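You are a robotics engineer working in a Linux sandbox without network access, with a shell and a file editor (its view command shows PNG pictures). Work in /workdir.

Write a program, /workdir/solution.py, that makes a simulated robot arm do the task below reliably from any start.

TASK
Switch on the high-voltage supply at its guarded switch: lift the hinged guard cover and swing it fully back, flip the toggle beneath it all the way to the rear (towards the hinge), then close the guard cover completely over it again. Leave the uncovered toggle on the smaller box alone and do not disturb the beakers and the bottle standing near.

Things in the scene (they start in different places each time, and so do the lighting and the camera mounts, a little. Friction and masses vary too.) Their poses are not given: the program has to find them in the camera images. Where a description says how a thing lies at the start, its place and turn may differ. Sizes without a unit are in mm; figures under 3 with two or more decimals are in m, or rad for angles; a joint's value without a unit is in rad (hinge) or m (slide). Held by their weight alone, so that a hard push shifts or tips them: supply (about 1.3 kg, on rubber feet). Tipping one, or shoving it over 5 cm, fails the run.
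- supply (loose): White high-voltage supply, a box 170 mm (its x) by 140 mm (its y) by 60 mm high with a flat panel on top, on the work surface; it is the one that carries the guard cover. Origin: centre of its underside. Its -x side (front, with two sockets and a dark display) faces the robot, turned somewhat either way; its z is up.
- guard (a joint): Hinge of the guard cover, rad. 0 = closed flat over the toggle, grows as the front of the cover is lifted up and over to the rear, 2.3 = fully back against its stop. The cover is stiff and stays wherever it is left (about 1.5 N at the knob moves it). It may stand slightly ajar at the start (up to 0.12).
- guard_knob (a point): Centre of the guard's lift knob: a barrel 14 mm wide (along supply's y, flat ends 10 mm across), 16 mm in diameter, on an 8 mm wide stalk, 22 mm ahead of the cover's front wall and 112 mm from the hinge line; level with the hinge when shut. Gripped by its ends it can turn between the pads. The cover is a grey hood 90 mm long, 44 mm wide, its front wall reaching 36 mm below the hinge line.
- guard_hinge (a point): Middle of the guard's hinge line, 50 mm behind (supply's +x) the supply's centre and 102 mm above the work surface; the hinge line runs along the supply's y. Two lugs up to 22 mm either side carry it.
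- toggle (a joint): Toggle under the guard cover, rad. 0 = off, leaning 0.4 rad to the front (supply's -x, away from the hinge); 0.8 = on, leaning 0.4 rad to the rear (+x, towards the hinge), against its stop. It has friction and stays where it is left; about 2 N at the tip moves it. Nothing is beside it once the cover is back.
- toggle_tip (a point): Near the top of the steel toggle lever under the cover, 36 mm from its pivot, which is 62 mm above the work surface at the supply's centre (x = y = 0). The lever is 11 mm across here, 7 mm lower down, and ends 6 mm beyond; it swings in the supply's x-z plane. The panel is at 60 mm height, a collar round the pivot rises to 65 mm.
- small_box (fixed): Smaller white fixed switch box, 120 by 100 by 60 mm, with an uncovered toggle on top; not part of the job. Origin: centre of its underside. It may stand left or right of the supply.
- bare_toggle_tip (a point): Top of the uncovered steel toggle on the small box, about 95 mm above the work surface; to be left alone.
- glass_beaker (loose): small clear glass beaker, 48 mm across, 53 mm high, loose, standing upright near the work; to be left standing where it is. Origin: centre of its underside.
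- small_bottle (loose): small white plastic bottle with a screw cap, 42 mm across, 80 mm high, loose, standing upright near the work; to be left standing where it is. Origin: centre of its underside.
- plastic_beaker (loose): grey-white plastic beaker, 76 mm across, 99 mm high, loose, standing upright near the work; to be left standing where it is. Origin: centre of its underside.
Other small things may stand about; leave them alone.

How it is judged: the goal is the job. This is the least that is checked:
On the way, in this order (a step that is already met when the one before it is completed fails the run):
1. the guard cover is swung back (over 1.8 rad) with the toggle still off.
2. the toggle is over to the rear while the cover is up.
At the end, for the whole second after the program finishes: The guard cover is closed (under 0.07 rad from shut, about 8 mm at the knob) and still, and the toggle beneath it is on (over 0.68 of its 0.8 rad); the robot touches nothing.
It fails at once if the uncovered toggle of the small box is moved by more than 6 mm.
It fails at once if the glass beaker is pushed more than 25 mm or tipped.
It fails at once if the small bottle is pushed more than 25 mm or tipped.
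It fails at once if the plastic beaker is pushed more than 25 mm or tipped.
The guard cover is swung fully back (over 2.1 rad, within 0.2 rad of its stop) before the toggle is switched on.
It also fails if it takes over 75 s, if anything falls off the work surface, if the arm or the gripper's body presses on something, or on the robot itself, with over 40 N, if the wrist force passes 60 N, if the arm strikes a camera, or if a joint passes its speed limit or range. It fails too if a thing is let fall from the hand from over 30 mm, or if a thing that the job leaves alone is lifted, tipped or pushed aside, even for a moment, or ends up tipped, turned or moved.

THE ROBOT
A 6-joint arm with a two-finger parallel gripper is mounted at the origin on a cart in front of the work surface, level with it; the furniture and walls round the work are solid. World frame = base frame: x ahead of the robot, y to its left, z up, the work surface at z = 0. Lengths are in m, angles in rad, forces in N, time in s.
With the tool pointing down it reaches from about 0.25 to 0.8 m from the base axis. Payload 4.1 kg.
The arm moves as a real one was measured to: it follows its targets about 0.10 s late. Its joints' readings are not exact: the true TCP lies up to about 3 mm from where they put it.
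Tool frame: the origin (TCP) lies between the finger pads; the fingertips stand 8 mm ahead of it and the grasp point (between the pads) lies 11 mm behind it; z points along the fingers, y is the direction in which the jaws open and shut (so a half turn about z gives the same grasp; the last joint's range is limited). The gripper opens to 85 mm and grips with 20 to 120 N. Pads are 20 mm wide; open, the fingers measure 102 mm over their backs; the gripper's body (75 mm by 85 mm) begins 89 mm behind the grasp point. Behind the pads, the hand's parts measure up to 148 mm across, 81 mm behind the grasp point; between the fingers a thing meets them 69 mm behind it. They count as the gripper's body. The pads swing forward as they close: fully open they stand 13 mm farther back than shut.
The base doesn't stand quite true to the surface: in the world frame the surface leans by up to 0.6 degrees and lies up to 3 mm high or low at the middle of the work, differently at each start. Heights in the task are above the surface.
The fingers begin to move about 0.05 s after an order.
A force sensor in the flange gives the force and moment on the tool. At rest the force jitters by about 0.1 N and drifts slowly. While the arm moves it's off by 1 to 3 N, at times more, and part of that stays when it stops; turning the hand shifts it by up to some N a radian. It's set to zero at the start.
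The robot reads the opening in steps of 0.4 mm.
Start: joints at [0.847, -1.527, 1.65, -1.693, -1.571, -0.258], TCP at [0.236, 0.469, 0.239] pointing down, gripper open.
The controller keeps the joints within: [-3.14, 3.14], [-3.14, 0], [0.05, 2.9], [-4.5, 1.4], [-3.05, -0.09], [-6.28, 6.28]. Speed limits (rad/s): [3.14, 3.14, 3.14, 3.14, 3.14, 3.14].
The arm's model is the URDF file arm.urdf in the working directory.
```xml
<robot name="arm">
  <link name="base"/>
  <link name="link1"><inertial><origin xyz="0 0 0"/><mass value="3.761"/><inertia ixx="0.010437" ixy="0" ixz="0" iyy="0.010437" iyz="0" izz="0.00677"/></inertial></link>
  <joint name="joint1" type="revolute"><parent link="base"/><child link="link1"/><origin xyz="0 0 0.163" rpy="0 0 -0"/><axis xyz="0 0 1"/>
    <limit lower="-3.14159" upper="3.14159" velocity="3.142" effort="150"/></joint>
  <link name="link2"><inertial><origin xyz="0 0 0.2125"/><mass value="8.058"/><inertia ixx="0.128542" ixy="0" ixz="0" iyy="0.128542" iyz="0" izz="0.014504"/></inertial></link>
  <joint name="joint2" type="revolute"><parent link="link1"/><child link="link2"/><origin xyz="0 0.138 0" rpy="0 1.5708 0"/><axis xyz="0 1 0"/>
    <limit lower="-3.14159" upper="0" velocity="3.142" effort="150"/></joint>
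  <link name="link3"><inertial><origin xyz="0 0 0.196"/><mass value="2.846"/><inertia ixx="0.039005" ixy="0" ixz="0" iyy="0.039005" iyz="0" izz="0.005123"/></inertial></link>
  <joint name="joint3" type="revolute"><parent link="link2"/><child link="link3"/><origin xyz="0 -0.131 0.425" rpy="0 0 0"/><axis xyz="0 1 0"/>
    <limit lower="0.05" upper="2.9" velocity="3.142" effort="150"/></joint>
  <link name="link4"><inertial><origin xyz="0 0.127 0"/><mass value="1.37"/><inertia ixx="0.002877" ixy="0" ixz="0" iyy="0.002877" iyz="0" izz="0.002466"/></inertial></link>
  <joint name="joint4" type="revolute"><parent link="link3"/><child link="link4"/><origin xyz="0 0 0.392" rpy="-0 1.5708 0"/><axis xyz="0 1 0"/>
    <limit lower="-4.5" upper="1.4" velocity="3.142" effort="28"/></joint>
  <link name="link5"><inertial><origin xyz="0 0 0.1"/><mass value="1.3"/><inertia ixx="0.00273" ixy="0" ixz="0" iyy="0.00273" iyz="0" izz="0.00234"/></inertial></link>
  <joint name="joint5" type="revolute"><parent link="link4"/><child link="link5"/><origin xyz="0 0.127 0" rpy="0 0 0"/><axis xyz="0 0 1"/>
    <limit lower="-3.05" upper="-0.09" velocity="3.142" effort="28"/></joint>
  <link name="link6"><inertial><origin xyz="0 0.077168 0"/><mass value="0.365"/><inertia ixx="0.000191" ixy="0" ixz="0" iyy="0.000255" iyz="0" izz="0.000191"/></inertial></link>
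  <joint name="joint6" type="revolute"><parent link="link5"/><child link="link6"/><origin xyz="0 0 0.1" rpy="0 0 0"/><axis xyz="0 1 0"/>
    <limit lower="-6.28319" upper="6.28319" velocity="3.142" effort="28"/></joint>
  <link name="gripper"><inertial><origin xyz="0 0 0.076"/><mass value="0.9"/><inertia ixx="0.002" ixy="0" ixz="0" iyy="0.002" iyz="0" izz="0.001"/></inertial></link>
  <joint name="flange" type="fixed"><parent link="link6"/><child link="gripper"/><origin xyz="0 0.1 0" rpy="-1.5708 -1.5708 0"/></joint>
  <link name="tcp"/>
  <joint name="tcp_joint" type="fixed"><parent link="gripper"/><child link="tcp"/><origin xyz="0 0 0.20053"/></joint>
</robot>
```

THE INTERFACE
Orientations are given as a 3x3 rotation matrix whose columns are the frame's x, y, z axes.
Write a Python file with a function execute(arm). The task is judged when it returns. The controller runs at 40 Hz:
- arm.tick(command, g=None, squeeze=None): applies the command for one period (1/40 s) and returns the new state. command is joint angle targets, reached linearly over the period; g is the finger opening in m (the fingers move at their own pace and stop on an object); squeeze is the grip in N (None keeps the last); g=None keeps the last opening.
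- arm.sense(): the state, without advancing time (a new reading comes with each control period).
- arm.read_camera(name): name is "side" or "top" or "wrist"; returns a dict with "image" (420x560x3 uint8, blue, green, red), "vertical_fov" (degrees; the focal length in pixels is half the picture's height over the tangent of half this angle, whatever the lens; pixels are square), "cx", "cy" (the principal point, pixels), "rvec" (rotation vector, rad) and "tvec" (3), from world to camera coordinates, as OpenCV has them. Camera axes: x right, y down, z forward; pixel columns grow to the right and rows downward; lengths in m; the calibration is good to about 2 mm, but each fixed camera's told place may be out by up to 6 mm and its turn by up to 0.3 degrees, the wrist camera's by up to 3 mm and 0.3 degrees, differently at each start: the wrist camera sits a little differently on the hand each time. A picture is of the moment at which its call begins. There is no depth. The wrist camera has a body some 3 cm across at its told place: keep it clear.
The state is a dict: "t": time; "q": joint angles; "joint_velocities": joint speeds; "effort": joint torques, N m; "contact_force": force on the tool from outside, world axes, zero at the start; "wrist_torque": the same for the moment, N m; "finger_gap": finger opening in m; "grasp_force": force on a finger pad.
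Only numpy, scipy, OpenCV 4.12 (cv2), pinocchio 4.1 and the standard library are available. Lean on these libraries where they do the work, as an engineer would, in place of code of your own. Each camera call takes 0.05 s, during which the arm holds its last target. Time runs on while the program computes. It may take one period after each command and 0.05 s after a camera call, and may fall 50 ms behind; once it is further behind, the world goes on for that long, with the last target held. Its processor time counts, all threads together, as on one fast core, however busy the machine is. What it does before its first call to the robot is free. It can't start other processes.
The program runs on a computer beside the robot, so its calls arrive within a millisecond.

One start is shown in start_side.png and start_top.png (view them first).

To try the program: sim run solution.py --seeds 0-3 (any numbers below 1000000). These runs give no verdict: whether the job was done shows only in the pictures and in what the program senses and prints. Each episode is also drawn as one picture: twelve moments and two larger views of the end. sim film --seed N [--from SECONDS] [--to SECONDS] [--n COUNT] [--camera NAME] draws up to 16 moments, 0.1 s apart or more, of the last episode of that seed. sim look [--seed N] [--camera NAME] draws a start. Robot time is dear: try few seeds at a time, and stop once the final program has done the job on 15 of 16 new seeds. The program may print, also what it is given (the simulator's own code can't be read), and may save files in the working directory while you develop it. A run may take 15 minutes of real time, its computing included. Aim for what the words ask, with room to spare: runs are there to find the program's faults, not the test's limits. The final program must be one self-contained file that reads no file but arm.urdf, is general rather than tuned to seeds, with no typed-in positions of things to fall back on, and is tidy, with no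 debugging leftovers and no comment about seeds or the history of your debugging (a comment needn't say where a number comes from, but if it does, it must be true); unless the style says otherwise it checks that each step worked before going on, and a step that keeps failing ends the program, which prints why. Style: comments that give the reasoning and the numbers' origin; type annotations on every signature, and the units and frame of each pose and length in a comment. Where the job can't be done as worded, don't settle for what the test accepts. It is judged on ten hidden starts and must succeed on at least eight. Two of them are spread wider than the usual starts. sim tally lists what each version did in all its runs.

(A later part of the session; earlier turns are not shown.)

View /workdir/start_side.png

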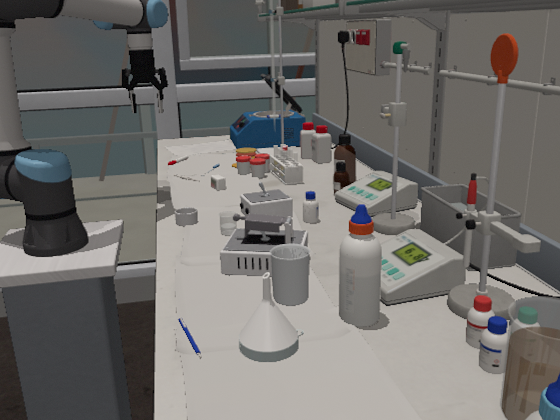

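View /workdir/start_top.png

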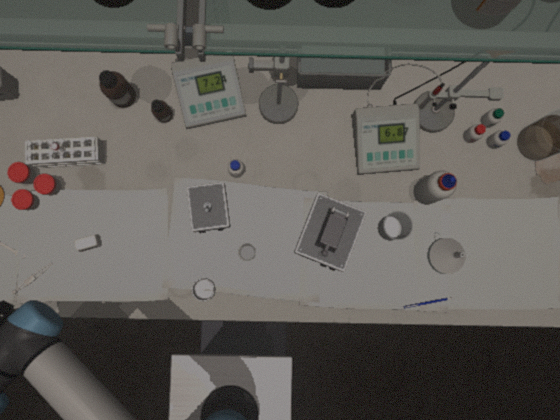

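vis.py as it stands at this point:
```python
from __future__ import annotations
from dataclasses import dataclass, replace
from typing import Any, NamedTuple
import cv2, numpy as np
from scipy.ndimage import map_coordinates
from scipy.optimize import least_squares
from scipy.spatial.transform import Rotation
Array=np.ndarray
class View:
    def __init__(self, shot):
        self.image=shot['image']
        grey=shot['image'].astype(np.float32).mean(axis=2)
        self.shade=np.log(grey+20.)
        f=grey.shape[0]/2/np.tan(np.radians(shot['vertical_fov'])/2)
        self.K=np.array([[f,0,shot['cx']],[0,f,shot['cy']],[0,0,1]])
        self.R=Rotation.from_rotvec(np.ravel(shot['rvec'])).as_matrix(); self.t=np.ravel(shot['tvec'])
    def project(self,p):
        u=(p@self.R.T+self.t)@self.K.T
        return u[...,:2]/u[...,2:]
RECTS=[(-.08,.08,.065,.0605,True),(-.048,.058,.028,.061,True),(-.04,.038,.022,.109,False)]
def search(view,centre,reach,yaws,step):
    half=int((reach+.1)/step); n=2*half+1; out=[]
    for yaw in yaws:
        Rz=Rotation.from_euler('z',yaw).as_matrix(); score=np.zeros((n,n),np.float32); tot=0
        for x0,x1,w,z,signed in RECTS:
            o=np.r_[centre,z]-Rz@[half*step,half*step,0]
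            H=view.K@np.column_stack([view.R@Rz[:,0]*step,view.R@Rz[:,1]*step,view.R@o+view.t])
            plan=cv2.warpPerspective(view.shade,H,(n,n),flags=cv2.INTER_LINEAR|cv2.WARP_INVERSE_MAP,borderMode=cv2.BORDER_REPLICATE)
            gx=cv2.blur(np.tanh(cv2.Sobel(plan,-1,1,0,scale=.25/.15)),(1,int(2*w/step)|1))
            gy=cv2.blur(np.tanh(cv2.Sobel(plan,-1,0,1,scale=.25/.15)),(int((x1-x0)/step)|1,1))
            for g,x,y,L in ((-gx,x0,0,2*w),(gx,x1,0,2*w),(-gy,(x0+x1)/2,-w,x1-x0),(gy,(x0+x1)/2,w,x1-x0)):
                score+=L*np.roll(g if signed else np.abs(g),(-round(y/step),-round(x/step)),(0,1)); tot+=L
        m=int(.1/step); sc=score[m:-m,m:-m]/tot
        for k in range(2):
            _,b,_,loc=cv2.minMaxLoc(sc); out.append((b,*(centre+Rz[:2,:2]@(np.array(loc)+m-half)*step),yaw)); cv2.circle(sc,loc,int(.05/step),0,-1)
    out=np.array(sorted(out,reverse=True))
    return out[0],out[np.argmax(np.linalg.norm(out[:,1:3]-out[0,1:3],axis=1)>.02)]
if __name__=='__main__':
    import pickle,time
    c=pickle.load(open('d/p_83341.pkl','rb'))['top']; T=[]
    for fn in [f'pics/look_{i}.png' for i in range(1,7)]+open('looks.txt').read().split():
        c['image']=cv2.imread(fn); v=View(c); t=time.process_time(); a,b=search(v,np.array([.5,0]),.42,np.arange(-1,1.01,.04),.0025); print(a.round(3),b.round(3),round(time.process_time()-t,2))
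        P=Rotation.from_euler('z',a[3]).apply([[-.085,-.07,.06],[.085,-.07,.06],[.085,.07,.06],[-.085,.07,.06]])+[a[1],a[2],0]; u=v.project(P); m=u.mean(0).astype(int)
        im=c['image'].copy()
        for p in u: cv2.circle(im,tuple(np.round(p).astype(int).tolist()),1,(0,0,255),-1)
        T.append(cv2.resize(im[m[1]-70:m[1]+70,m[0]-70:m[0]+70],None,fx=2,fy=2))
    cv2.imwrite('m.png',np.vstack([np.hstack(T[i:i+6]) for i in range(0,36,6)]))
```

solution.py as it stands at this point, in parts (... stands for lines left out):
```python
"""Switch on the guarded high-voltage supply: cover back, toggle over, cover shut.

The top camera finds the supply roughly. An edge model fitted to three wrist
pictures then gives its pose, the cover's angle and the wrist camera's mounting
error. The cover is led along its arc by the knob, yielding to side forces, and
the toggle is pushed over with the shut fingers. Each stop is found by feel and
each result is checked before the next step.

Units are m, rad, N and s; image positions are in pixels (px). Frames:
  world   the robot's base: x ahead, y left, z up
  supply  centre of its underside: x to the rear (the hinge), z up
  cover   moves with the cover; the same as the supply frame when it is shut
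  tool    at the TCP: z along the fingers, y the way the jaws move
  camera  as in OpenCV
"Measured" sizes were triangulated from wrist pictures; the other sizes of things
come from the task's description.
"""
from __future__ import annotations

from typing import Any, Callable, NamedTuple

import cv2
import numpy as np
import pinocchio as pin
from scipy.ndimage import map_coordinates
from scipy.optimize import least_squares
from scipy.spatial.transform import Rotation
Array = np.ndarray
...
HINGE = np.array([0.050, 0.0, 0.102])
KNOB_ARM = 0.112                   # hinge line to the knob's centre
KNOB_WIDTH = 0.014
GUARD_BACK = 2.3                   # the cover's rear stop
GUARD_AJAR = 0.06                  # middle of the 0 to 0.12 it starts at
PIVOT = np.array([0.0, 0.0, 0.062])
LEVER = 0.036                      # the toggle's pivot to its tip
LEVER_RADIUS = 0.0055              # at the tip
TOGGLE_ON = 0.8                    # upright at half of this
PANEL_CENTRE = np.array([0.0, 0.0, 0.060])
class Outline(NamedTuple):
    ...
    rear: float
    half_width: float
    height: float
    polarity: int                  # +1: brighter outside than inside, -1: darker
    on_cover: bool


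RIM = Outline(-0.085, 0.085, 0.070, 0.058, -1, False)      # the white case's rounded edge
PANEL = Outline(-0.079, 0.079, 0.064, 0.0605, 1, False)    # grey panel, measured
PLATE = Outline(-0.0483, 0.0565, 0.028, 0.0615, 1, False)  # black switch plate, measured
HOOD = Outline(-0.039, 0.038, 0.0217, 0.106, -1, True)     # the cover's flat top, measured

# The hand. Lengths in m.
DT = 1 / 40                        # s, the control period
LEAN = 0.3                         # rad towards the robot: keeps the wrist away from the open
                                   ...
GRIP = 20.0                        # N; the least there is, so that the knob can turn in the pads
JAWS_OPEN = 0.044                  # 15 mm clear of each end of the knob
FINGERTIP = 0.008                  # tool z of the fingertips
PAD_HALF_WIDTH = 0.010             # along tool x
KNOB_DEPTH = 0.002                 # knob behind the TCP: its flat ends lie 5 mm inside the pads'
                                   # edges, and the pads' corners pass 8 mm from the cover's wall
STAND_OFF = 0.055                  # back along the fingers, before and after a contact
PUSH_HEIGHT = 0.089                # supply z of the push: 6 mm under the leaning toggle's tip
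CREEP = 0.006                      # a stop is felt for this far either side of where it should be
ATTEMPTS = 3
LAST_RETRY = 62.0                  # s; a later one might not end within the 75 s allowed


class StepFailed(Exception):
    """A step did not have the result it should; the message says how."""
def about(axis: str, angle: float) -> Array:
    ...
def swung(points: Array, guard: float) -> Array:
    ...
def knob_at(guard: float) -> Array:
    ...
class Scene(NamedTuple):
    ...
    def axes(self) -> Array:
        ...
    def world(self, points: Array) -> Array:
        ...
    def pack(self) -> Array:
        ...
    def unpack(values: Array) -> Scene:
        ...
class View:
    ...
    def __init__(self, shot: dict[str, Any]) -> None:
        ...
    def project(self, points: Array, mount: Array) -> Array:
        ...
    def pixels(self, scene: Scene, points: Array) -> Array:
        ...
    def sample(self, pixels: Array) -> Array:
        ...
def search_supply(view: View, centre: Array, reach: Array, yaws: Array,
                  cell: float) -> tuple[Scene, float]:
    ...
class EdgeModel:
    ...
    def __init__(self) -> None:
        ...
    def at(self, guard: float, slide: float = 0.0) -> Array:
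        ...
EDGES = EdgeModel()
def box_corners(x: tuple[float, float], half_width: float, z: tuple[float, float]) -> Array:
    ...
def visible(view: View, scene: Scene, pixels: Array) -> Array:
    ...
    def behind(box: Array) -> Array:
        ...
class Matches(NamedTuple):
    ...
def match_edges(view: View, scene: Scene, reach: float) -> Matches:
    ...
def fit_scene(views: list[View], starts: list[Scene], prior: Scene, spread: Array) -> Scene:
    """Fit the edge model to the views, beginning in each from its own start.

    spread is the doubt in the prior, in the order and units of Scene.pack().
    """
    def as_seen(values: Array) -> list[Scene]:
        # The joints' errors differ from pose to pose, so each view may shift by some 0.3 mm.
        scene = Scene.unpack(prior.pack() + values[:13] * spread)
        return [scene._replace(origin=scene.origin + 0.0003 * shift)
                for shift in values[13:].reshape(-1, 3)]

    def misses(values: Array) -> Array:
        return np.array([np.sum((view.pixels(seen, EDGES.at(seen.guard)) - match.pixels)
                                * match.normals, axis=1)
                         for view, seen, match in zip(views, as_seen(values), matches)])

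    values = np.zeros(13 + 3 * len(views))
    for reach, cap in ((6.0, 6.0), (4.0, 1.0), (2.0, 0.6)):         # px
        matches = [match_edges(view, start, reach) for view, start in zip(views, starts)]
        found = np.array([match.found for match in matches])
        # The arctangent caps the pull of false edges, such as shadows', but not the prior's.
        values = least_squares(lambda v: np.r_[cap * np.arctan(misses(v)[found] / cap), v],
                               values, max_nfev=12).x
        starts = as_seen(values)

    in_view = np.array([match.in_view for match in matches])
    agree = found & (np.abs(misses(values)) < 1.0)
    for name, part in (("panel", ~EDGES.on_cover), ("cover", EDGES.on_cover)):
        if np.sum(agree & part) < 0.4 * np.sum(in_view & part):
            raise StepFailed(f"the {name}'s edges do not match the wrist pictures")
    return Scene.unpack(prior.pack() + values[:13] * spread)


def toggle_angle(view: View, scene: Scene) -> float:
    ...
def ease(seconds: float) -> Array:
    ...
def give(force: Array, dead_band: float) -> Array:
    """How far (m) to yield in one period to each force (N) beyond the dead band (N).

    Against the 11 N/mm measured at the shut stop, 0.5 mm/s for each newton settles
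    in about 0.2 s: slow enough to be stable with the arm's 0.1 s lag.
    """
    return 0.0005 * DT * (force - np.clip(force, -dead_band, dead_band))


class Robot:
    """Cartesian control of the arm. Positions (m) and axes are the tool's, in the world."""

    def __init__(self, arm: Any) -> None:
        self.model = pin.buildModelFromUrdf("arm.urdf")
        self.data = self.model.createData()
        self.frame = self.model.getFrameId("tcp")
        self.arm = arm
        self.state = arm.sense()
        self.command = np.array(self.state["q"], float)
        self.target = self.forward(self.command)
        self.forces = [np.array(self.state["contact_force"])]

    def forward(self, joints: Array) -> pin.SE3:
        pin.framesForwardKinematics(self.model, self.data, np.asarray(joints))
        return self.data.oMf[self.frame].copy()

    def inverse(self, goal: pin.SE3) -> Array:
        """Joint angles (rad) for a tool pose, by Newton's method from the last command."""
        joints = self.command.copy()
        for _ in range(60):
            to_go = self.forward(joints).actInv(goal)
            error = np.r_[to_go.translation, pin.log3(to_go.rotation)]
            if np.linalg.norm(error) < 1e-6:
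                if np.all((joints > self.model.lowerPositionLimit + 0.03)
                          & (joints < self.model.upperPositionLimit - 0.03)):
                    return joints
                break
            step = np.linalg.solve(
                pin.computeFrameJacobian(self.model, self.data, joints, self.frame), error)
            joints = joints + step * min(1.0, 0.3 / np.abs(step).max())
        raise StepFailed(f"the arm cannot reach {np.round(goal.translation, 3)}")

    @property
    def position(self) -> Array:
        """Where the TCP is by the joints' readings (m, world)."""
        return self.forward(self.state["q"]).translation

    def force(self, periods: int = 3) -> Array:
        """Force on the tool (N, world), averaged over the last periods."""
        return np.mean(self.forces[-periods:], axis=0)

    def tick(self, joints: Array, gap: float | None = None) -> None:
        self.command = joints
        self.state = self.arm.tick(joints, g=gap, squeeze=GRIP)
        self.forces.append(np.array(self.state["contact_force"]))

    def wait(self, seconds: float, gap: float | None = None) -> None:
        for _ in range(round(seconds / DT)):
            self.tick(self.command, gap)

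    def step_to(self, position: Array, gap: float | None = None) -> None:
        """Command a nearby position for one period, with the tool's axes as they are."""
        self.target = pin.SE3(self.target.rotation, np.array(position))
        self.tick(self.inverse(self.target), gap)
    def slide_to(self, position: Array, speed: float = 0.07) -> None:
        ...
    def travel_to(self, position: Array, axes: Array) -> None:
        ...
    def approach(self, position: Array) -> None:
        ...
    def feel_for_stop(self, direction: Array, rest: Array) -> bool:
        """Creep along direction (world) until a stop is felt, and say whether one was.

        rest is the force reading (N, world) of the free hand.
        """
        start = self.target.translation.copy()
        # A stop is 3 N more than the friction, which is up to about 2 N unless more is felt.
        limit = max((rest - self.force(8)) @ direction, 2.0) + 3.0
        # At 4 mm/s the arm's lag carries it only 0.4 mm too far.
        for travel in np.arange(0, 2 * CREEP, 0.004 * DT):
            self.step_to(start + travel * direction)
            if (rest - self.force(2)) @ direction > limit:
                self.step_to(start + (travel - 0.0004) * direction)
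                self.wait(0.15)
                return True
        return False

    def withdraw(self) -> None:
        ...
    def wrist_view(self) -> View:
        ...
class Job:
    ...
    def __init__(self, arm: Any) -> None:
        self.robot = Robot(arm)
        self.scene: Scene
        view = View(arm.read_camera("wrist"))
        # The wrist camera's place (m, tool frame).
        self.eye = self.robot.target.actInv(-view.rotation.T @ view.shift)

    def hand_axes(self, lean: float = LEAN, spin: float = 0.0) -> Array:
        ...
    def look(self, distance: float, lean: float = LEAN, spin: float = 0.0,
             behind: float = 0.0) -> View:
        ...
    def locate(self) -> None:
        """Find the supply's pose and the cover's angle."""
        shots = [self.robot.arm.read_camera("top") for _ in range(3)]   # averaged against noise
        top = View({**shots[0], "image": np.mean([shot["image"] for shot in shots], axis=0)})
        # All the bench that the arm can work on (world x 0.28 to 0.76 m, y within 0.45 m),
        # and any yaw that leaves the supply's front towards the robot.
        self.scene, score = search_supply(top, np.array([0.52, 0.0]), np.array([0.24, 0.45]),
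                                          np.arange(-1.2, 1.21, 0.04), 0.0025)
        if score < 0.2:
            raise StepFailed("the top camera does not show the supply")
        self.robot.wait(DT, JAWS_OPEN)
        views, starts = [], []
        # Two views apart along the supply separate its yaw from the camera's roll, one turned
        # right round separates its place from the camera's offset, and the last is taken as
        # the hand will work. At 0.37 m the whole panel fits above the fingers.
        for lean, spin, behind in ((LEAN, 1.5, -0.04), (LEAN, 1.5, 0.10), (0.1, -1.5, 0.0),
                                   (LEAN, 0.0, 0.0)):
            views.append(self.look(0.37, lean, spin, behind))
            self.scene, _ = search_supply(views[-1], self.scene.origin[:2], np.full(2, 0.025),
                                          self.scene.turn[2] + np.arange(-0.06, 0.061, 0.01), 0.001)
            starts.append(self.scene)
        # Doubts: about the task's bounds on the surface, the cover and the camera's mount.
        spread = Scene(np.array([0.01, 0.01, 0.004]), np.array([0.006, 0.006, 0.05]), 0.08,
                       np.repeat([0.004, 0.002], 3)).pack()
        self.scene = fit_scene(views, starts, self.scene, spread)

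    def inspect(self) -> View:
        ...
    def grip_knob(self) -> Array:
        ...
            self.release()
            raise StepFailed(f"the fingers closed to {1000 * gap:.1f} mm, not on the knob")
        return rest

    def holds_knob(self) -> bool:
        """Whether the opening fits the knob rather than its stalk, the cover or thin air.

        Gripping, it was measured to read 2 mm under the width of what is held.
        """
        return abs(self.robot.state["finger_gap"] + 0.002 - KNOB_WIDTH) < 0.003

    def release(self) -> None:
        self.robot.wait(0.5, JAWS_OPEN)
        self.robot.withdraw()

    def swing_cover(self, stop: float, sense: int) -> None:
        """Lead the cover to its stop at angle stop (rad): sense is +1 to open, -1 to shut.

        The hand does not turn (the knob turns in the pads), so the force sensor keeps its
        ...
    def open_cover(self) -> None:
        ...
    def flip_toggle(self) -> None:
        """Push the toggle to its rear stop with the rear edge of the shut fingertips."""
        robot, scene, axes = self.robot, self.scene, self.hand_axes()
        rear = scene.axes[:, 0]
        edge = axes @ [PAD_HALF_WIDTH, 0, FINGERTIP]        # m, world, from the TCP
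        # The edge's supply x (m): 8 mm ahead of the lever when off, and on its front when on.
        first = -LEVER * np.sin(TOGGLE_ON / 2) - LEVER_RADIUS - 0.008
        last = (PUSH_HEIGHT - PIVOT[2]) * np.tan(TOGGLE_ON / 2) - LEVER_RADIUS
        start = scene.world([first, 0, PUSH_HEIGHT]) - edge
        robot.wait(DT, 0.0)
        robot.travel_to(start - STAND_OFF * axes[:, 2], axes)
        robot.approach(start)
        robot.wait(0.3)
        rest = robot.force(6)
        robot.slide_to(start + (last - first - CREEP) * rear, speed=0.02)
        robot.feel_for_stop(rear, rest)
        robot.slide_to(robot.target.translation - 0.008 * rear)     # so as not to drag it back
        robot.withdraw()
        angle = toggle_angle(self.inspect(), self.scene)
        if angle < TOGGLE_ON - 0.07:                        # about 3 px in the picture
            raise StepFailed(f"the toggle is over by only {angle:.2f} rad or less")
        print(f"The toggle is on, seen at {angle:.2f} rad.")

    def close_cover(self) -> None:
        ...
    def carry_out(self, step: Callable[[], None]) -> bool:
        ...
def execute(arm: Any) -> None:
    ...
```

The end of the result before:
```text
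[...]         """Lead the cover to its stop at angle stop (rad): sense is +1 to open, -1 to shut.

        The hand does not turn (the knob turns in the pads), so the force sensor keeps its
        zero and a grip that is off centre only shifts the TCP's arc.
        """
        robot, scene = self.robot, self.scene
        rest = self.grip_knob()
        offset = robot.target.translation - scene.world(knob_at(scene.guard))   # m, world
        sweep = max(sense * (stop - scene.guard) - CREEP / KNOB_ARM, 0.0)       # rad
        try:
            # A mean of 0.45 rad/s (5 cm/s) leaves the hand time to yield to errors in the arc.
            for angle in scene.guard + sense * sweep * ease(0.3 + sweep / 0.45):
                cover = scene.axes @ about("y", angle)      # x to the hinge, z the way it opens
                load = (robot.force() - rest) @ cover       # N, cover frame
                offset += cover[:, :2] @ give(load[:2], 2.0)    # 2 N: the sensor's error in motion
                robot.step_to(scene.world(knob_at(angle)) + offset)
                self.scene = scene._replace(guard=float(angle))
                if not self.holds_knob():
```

```bash
cd /workdir; python3 - <<'E'
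s=open('solution.py').read()
def rep(a,b):
    global s
    assert s.count(a)==1,a; s=s.replace(a,b)
rep('''    @property
    def position(self) -> Array:
        """Where the TCP is by the joints' readings (m, world)."""
        return self.forward(self.state["q"]).translation

''','')
rep("fitted to three wrist","fitted to four wrist")
rep("# a stop is felt for this far either side of where it should be","# feeling for a stop begins this far short of where it should be,\nOVERRUN = 0.009                    # and ends this far past it, as pads and stops give a little")
rep("np.arange(0, 2 * CREEP,","np.arange(0, CREEP + OVERRUN,")
rep('''        self.scene: Scene
''','''        self.home = self.robot.target       # tool pose (world) clear of the top camera's view
        self.scene: Scene
''')
rep('''        shots = [self''','''        self.robot.travel_to(self.home.translation, self.home.rotation)
        shots = [self''')
rep("        if score < 0.2:\n","        if score < 0.2:                     # the supply scores about 0.4 to 0.7\n")
rep('''    def forward(self, joints: Array) -> pin.SE3:
''','''    def forward(self, joints: Array) -> pin.SE3:
        """The tool's pose (m, world) at these joint angles (rad)."""
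''')
rep('''    def tick(self, joints: Array, gap: float | None = None) -> None:
''','''    def tick(self, joints: Array, gap: float | None = None) -> None:
        """Command joint angles (rad), and the jaws' opening (m) if given, for one period."""
''')
rep('''    def wait(self, seconds: float, gap: float | None = None) -> None:
''','''    def wait(self, seconds: float, gap: float | None = None) -> None:
        """Hold still, setting the jaws' opening (m) if given."""
''')
rep('''    def release(self) -> None:
''','''    def release(self) -> None:
        """Let go of the knob and draw back."""
''')
rep('''    def misses(values: Array) -> Array:
''','''    def misses(values: Array) -> Array:
        # How far (px) each model point lies from its match, across the edge.
''')
rep('''    in_view = np.array([match.in_view for''','''    # A true fit has 70 % or more of its points within a pixel; the 40 % allows for poor light.
    in_view = np.array([match.in_view for''')
rep("Gripping, it was measured to read 2 mm under the width of what is held.","Gripping the knob, it was measured to read 2 mm under the knob's width.")
rep("        robot.feel_for_stop(rear, rest)\n","        robot.feel_for_stop(rear, rest)                     # the picture below is the check\n")
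rep('''"Measured" sizes were triangulated from wrist pictures; the other sizes of things
come from the task's description.''','''Sizes marked "measured" were taken from wrist pictures; the other sizes of things
come from the task's description.''')
rep("# the white case's rounded edge","# the case's edge, rounded by some 2 mm")
open('solution.py','w').write(s)
E
awk 'length>100' solution.py; sim run solution.py --seeds 1000-1003
```

```bash
cd /workdir; python3 - <<'E'
import solution as S, vis, pickle, numpy as np, cv2
c=pickle.load(open('d/p_83341.pkl','rb'))['top']; o=[]
for fn in open('looks.txt').read().split():
    c['image']=cv2.imread(fn)
    sc,s=S.search_supply(S.View(c),np.array([.52,0]),np.array([.24,.45]),np.arange(-1.2,1.21,.04),.0025)
    a,_=vis.search(vis.View(c),np.array([.5,0]),.42,np.arange(-1,1.01,.04),.0025)
    o.append((round(s,2),int(1000*np.linalg.norm(sc.origin[:2]-a[1:3]))))
print(o)
E
```

```text
seed 1000: ran (48.3 s, 1.52 s of it while the program computed)
  peaks (forces smoothed over 0.04 s; joint_speed as a share of its limit): {'wrist_N': 9.67, 'joint_speed': 0.7}
  printed:
    The cover is back against its stop.
    The toggle is on, seen at 0.78 rad.
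    The cover is shut against its stop, seen at -0.02 rad.
seed 1001: ran (46.68 s, 1.18 s of it while the program computed)
  peaks (forces smoothed over 0.04 s; joint_speed as a share of its limit): {'wrist_N': 10.59, 'joint_speed': 0.7}
  printed:
    The cover is back against its stop.
    The toggle is on, seen at 0.79 rad.
    The cover is shut against its stop, seen at -0.00 rad.
seed 1002: ran (47.84 s, 1.39 s of it while the program computed)
  peaks (forces smoothed over 0.04 s; joint_speed as a share of its limit): {'wrist_N': 10.58, 'joint_speed': 0.71}
  printed:
    The cover is back against its stop.
    The toggle is on, seen at 0.79 rad.
    The cover is shut against its stop, seen at -0.01 rad.
seed 1003: ran (46.53 s, 1.25 s of it while the program computed)
  peaks (forces smoothed over 0.04 s; joint_speed as a share of its limit): {'wrist_N': 11.07, 'joint_speed': 0.7}
  printed:
    The cover is back against its stop.
    The toggle is on, seen at 0.80 rad.
    The cover is shut against its stop, seen at 0.00 rad.
seed 1000 drawn, picture: /workdir/pics/film_13_1000.png
seed 1001 drawn, picture: /workdir/pics/film_13_1001.png
seed 1002 drawn, picture: /workdir/pics/film_13_1002.png
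seed 1003 drawn, picture: /workdir/pics/film_13_1003.png
4 run
```

```text
[(0.4, 9), (0.56, 1), (0.33, 19), (0.55, 2), (0.53, 1), (0.51, 1), (0.38, 0), (0.65, 0), (0.38, 10), (0.35, 11), (0.32, 5), (0.41, 10), (0.33, 11), (0.36, 16), (0.57, 2), (0.33, 0), (0.42, 11), (0.42, 8), (0.47, 0), (0.41, 1), (0.42, 9), (0.42, 1), (0.37, 8), (0.46, 1), (0.48, 0), (0.39, 1), (0.41, 9), (0.42, 0), (0.55, 2), (0.38, 6)]
```

```bash
cd /workdir; sim film --seed 1002 --from 12 --to 47 --n 16 --camera wrist | tee f.txt; cp $(grep -o '/workdir/pics/[^ ]*png' f.txt) m.png
```

View /workdir/m.png

View /workdir/pics/film_13_1000.png

```text
picture: /workdir/pics/part_0_1002.png
```

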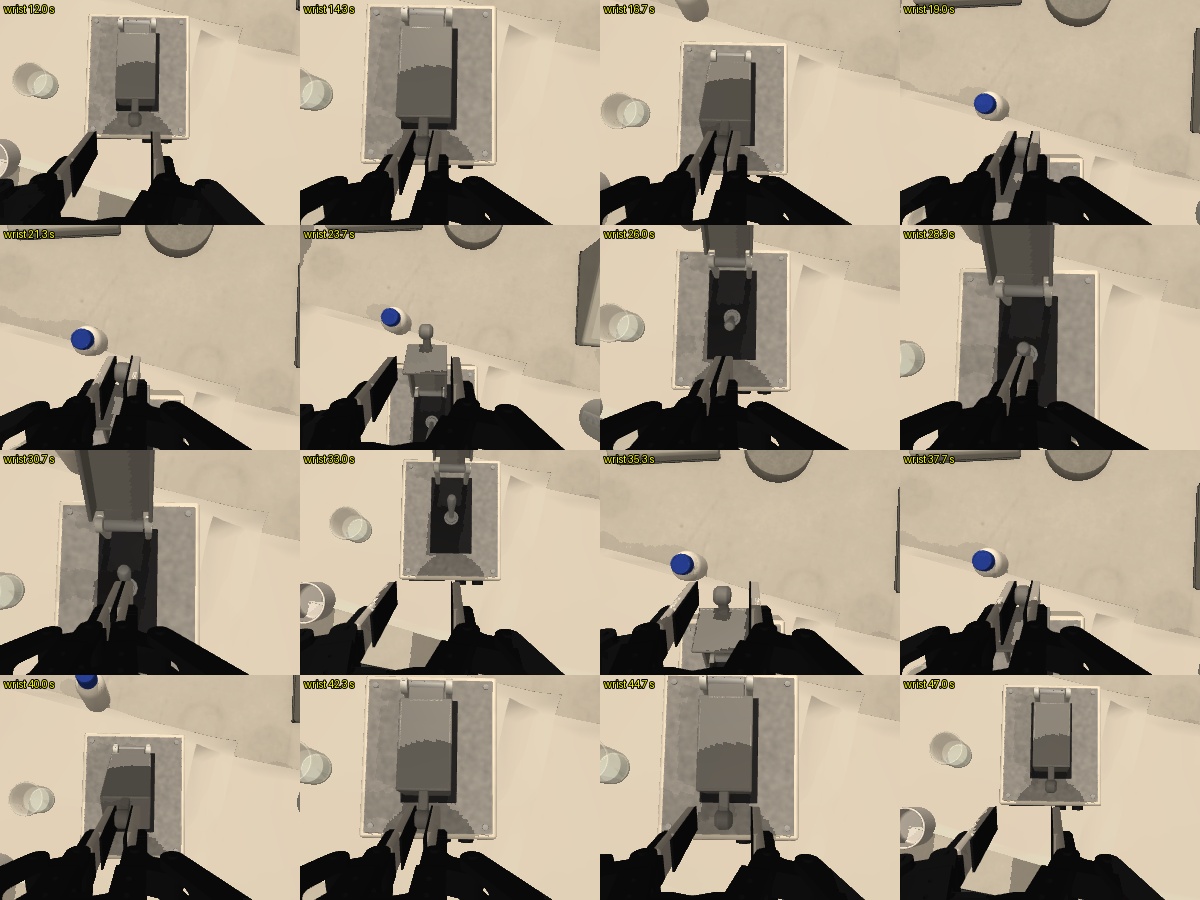

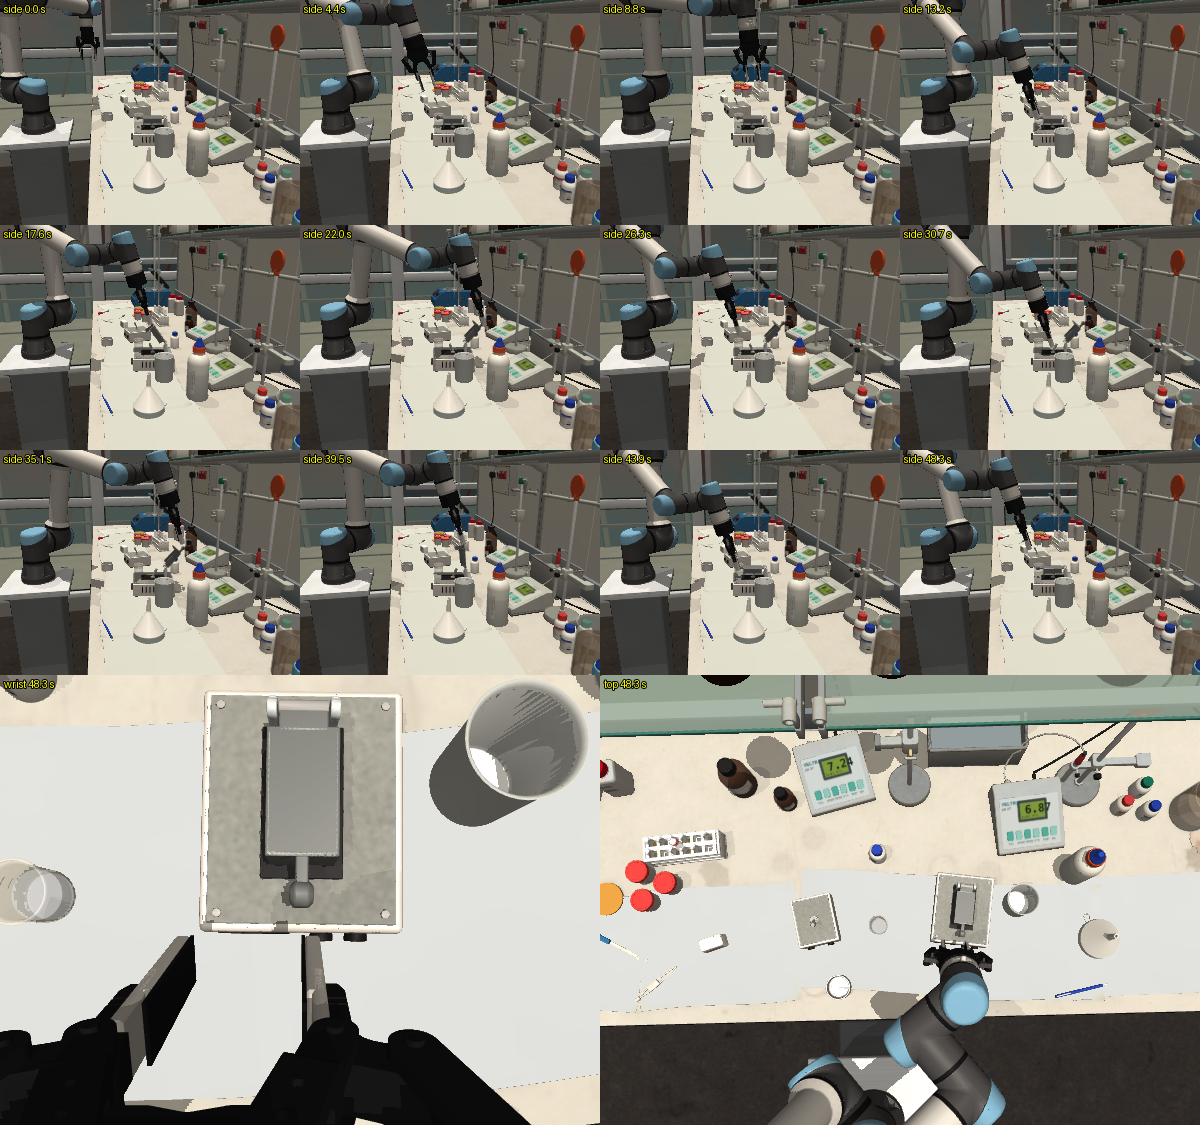

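```bash
cd /workdir; sim run solution.py --seeds 1004-1009 | grep -v printed
```

```text
seed 1004: ran (47.18 s, 1.41 s of it while the program computed)
  peaks (forces smoothed over 0.04 s; joint_speed as a share of its limit): {'wrist_N': 9.71, 'joint_speed': 0.7}
    The cover is back against its stop.
    The toggle is on, seen at 0.80 rad.
    The cover is shut against its stop, seen at 0.01 rad.
seed 1005: ran (47.28 s, 1.31 s of it while the program computed)
  peaks (forces smoothed over 0.04 s; joint_speed as a share of its limit): {'wrist_N': 10.08, 'joint_speed': 0.71}
    The cover is back against its stop.
    The toggle is on, seen at 0.80 rad.
    The cover is shut against its stop, seen at -0.00 rad.
seed 1006: ran (47.87 s, 1.79 s of it while the program computed)
  peaks (forces smoothed over 0.04 s; joint_speed as a share of its limit): {'wrist_N': 9.35, 'joint_speed': 0.7}
    The cover is back against its stop.
    The toggle is on, seen at 0.79 rad.
    The cover is shut against its stop, seen at -0.01 rad.
seed 1007: ran (48.0 s, 1.5 s of it while the program computed)
  peaks (forces smoothed over 0.04 s; joint_speed as a share of its limit): {'wrist_N': 10.25, 'joint_speed': 0.7}
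    The cover is back against its stop.
    The toggle is on, seen at 0.80 rad.
    The cover is shut against its stop, seen at -0.00 rad.
seed 1008: ran (47.96 s, 1.78 s of it while the program computed)
  peaks (forces smoothed over 0.04 s; joint_speed as a share of its limit): {'wrist_N': 9.48, 'joint_speed': 0.7}
    The cover is back against its stop.
    The toggle is on, seen at 0.79 rad.
    The cover is shut against its stop, seen at -0.01 rad.
seed 1009: ran (46.12 s, 1.19 s of it while the program computed)
  peaks (forces smoothed over 0.04 s; joint_speed as a share of its limit): {'wrist_N': 10.39, 'joint_speed': 0.7}
    The cover is back against its stop.
    The toggle is on, seen at 0.79 rad.
    The cover is shut against its stop, seen at -0.02 rad.
seed 1004 drawn, picture: /workdir/pics/film_19_1004.png
seed 1005 drawn, picture: /workdir/pics/film_19_1005.png
seed 1006 drawn, picture: /workdir/pics/film_19_1006.png
seed 1007 drawn, picture: /workdir/pics/film_19_1007.png
seed 1008 drawn, picture: /workdir/pics/film_19_1008.png
seed 1009 drawn, picture: /workdir/pics/film_19_1009.png
6 run
```

```bash
cd /workdir; sim run solution.py --seeds 1010-1015 | grep -v -e printed -e drawn; sim tally; python3 - <<'E'
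import cv2,glob,numpy as np
T=[]
for s in range(1000,1016):
    I=cv2.imread(glob.glob(f'pics/film_*_{s}.png')[0]); T.append(np.hstack([cv2.resize(I[680:960,180:420],(180,210)),cv2.resize(I[790:1050,700:1120],(320,210))]))
cv2.imwrite('m.png',np.vstack([np.hstack(T[i:i+4]) for i in range(0,16,4)]))
import pickle, solution as S
T=[]
for fn in sorted(glob.glob('d/r_*')):
    log,shots,ev,fits=pickle.load(open(fn,'rb')); sc=S.Scene.unpack(fits[-1][1]); C=[c for n,t,c in shots if n=='side']; col=[]
    for c in (C[1] if len(C)==3 else C[4],C[-1]):
        u=S.View(c).project(sc.world([.03,0,.11]),np.zeros(6)).astype(int); col.append(cv2.resize(c['image'][u[1]-48:u[1]+40,u[0]-55:u[0]+55],None,fx=3.5,fy=3.5,interpolation=cv2.INTER_CUBIC))
    T.append(np.vstack(col))
cv2.imwrite('m2.png',np.hstack(T))
E
```

View /workdir/m.png

View /workdir/m2.png

```text
seed 1010: ran (47.58 s, 1.33 s of it while the program computed)
  peaks (forces smoothed over 0.04 s; joint_speed as a share of its limit): {'wrist_N': 9.4, 'joint_speed': 0.7}
    The cover is back against its stop.
    The toggle is on, seen at 0.79 rad.
    The cover is shut against its stop, seen at -0.02 rad.
seed 1011: ran (47.6 s, 1.18 s of it while the program computed)
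  peaks (forces smoothed over 0.04 s; joint_speed as a share of its limit): {'wrist_N': 10.45, 'joint_speed': 0.7}
    The cover is back against its stop.
    The toggle is on, seen at 0.78 rad.
    The cover is shut against its stop, seen at -0.05 rad.
seed 1012: ran (47.1 s, 1.2 s of it while the program computed)
  peaks (forces smoothed over 0.04 s; joint_speed as a share of its limit): {'wrist_N': 11.39, 'joint_speed': 0.71}
    The cover is back against its stop.
    The toggle is on, seen at 0.80 rad.
    The cover is shut against its stop, seen at 0.00 rad.
seed 1013: ran (46.79 s, 1.32 s of it while the program computed)
  peaks (forces smoothed over 0.04 s; joint_speed as a share of its limit): {'wrist_N': 10.32, 'joint_speed': 0.71}
    The cover is back against its stop.
    The toggle is on, seen at 0.80 rad.
    The cover is shut against its stop, seen at -0.01 rad.
seed 1014: ran (48.3 s, 1.68 s of it while the program computed)
  peaks (forces smoothed over 0.04 s; joint_speed as a share of its limit): {'wrist_N': 9.2, 'joint_speed': 0.71}
    The cover is back against its stop.
    The toggle is on, seen at 0.79 rad.
    The cover is shut against its stop, seen at -0.02 rad.
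seed 1015: ran (48.72 s, 1.92 s of it while the program computed)
  peaks (forces smoothed over 0.04 s; joint_speed as a share of its limit): {'wrist_N': 9.59, 'joint_speed': 0.7}
    The cover is back against its stop.
    The toggle is on, seen at 0.79 rad.
    The cover is shut against its stop, seen at 0.01 rad.
6 run
version 1, probe.py: 1 runs, on seeds 4; peak wrist force 0 N, highest fall 0 mm, largest shift of a thing to be left alone 0 mm
version 2, probe2.py: 1 runs, on seeds 4; peak wrist force 2 N, highest fall 0 mm, largest shift of a thing to be left alone 0 mm
version 3, dev.py: 1 runs, on seeds 0; peak wrist force 19 N, highest fall 0 mm, largest shift of a thing to be left alone 0 mm
version 4, dev.py: 4 runs, on seeds 1-4; peak wrist force 11 N, highest fall 0 mm, largest shift of a thing to be left alone 0 mm
version 5, fault.py: 2 runs, on seeds 6; peak wrist force 10 N, highest fall 0 mm, largest shift of a thing to be left alone 0 mm
version 6, solution.py as it stands: 16 runs, on seeds 1000-1015; peak wrist force 11 N, highest fall 0 mm, largest shift of a thing to be left alone 0 mm
```

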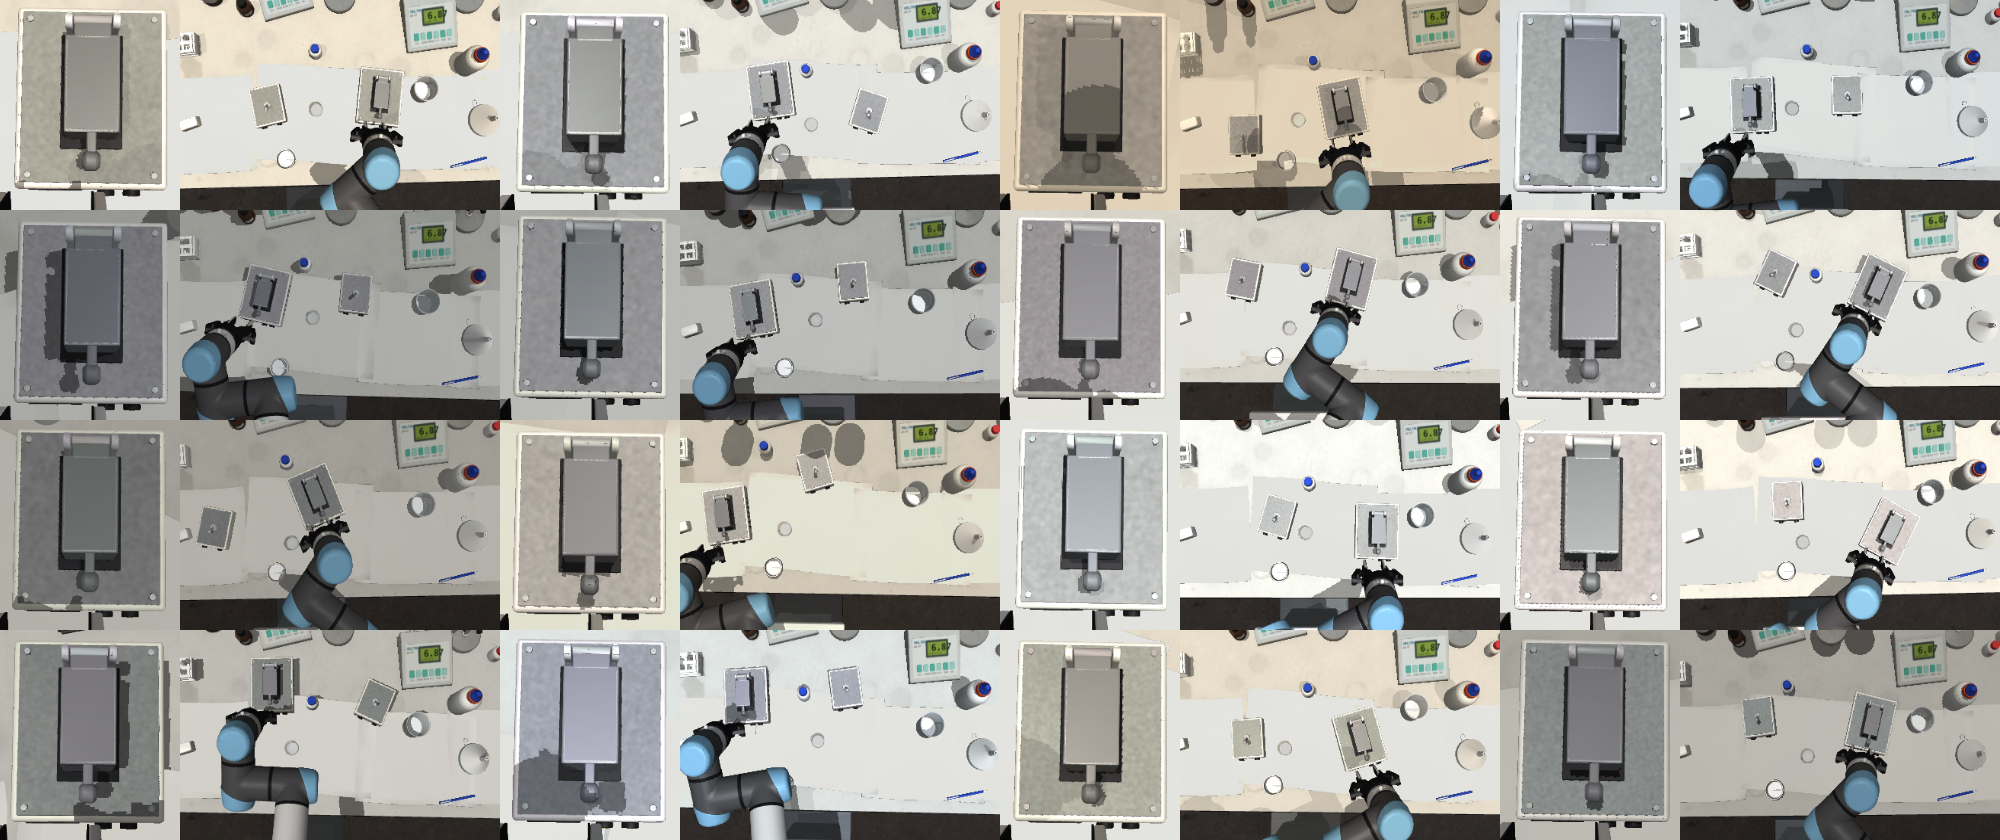

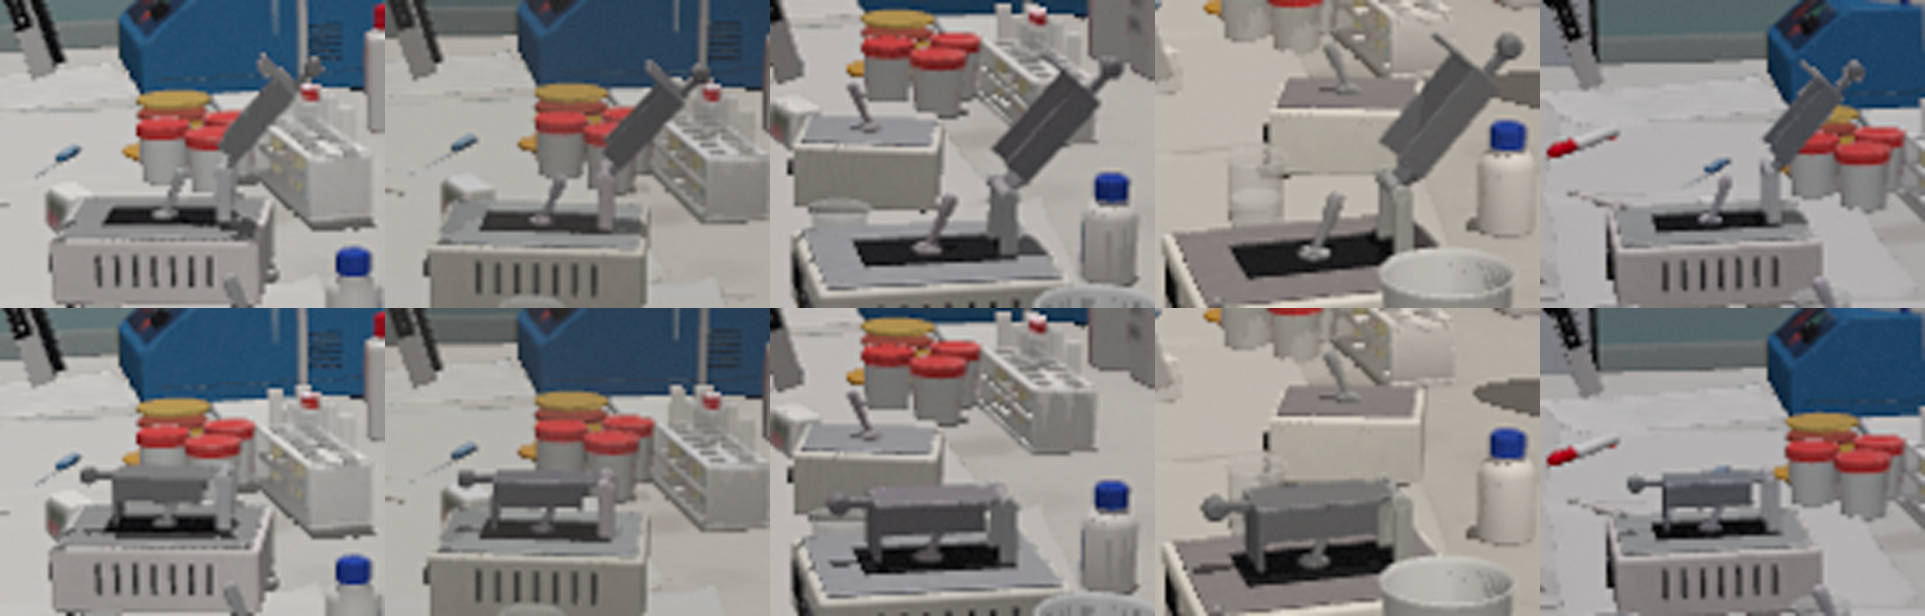

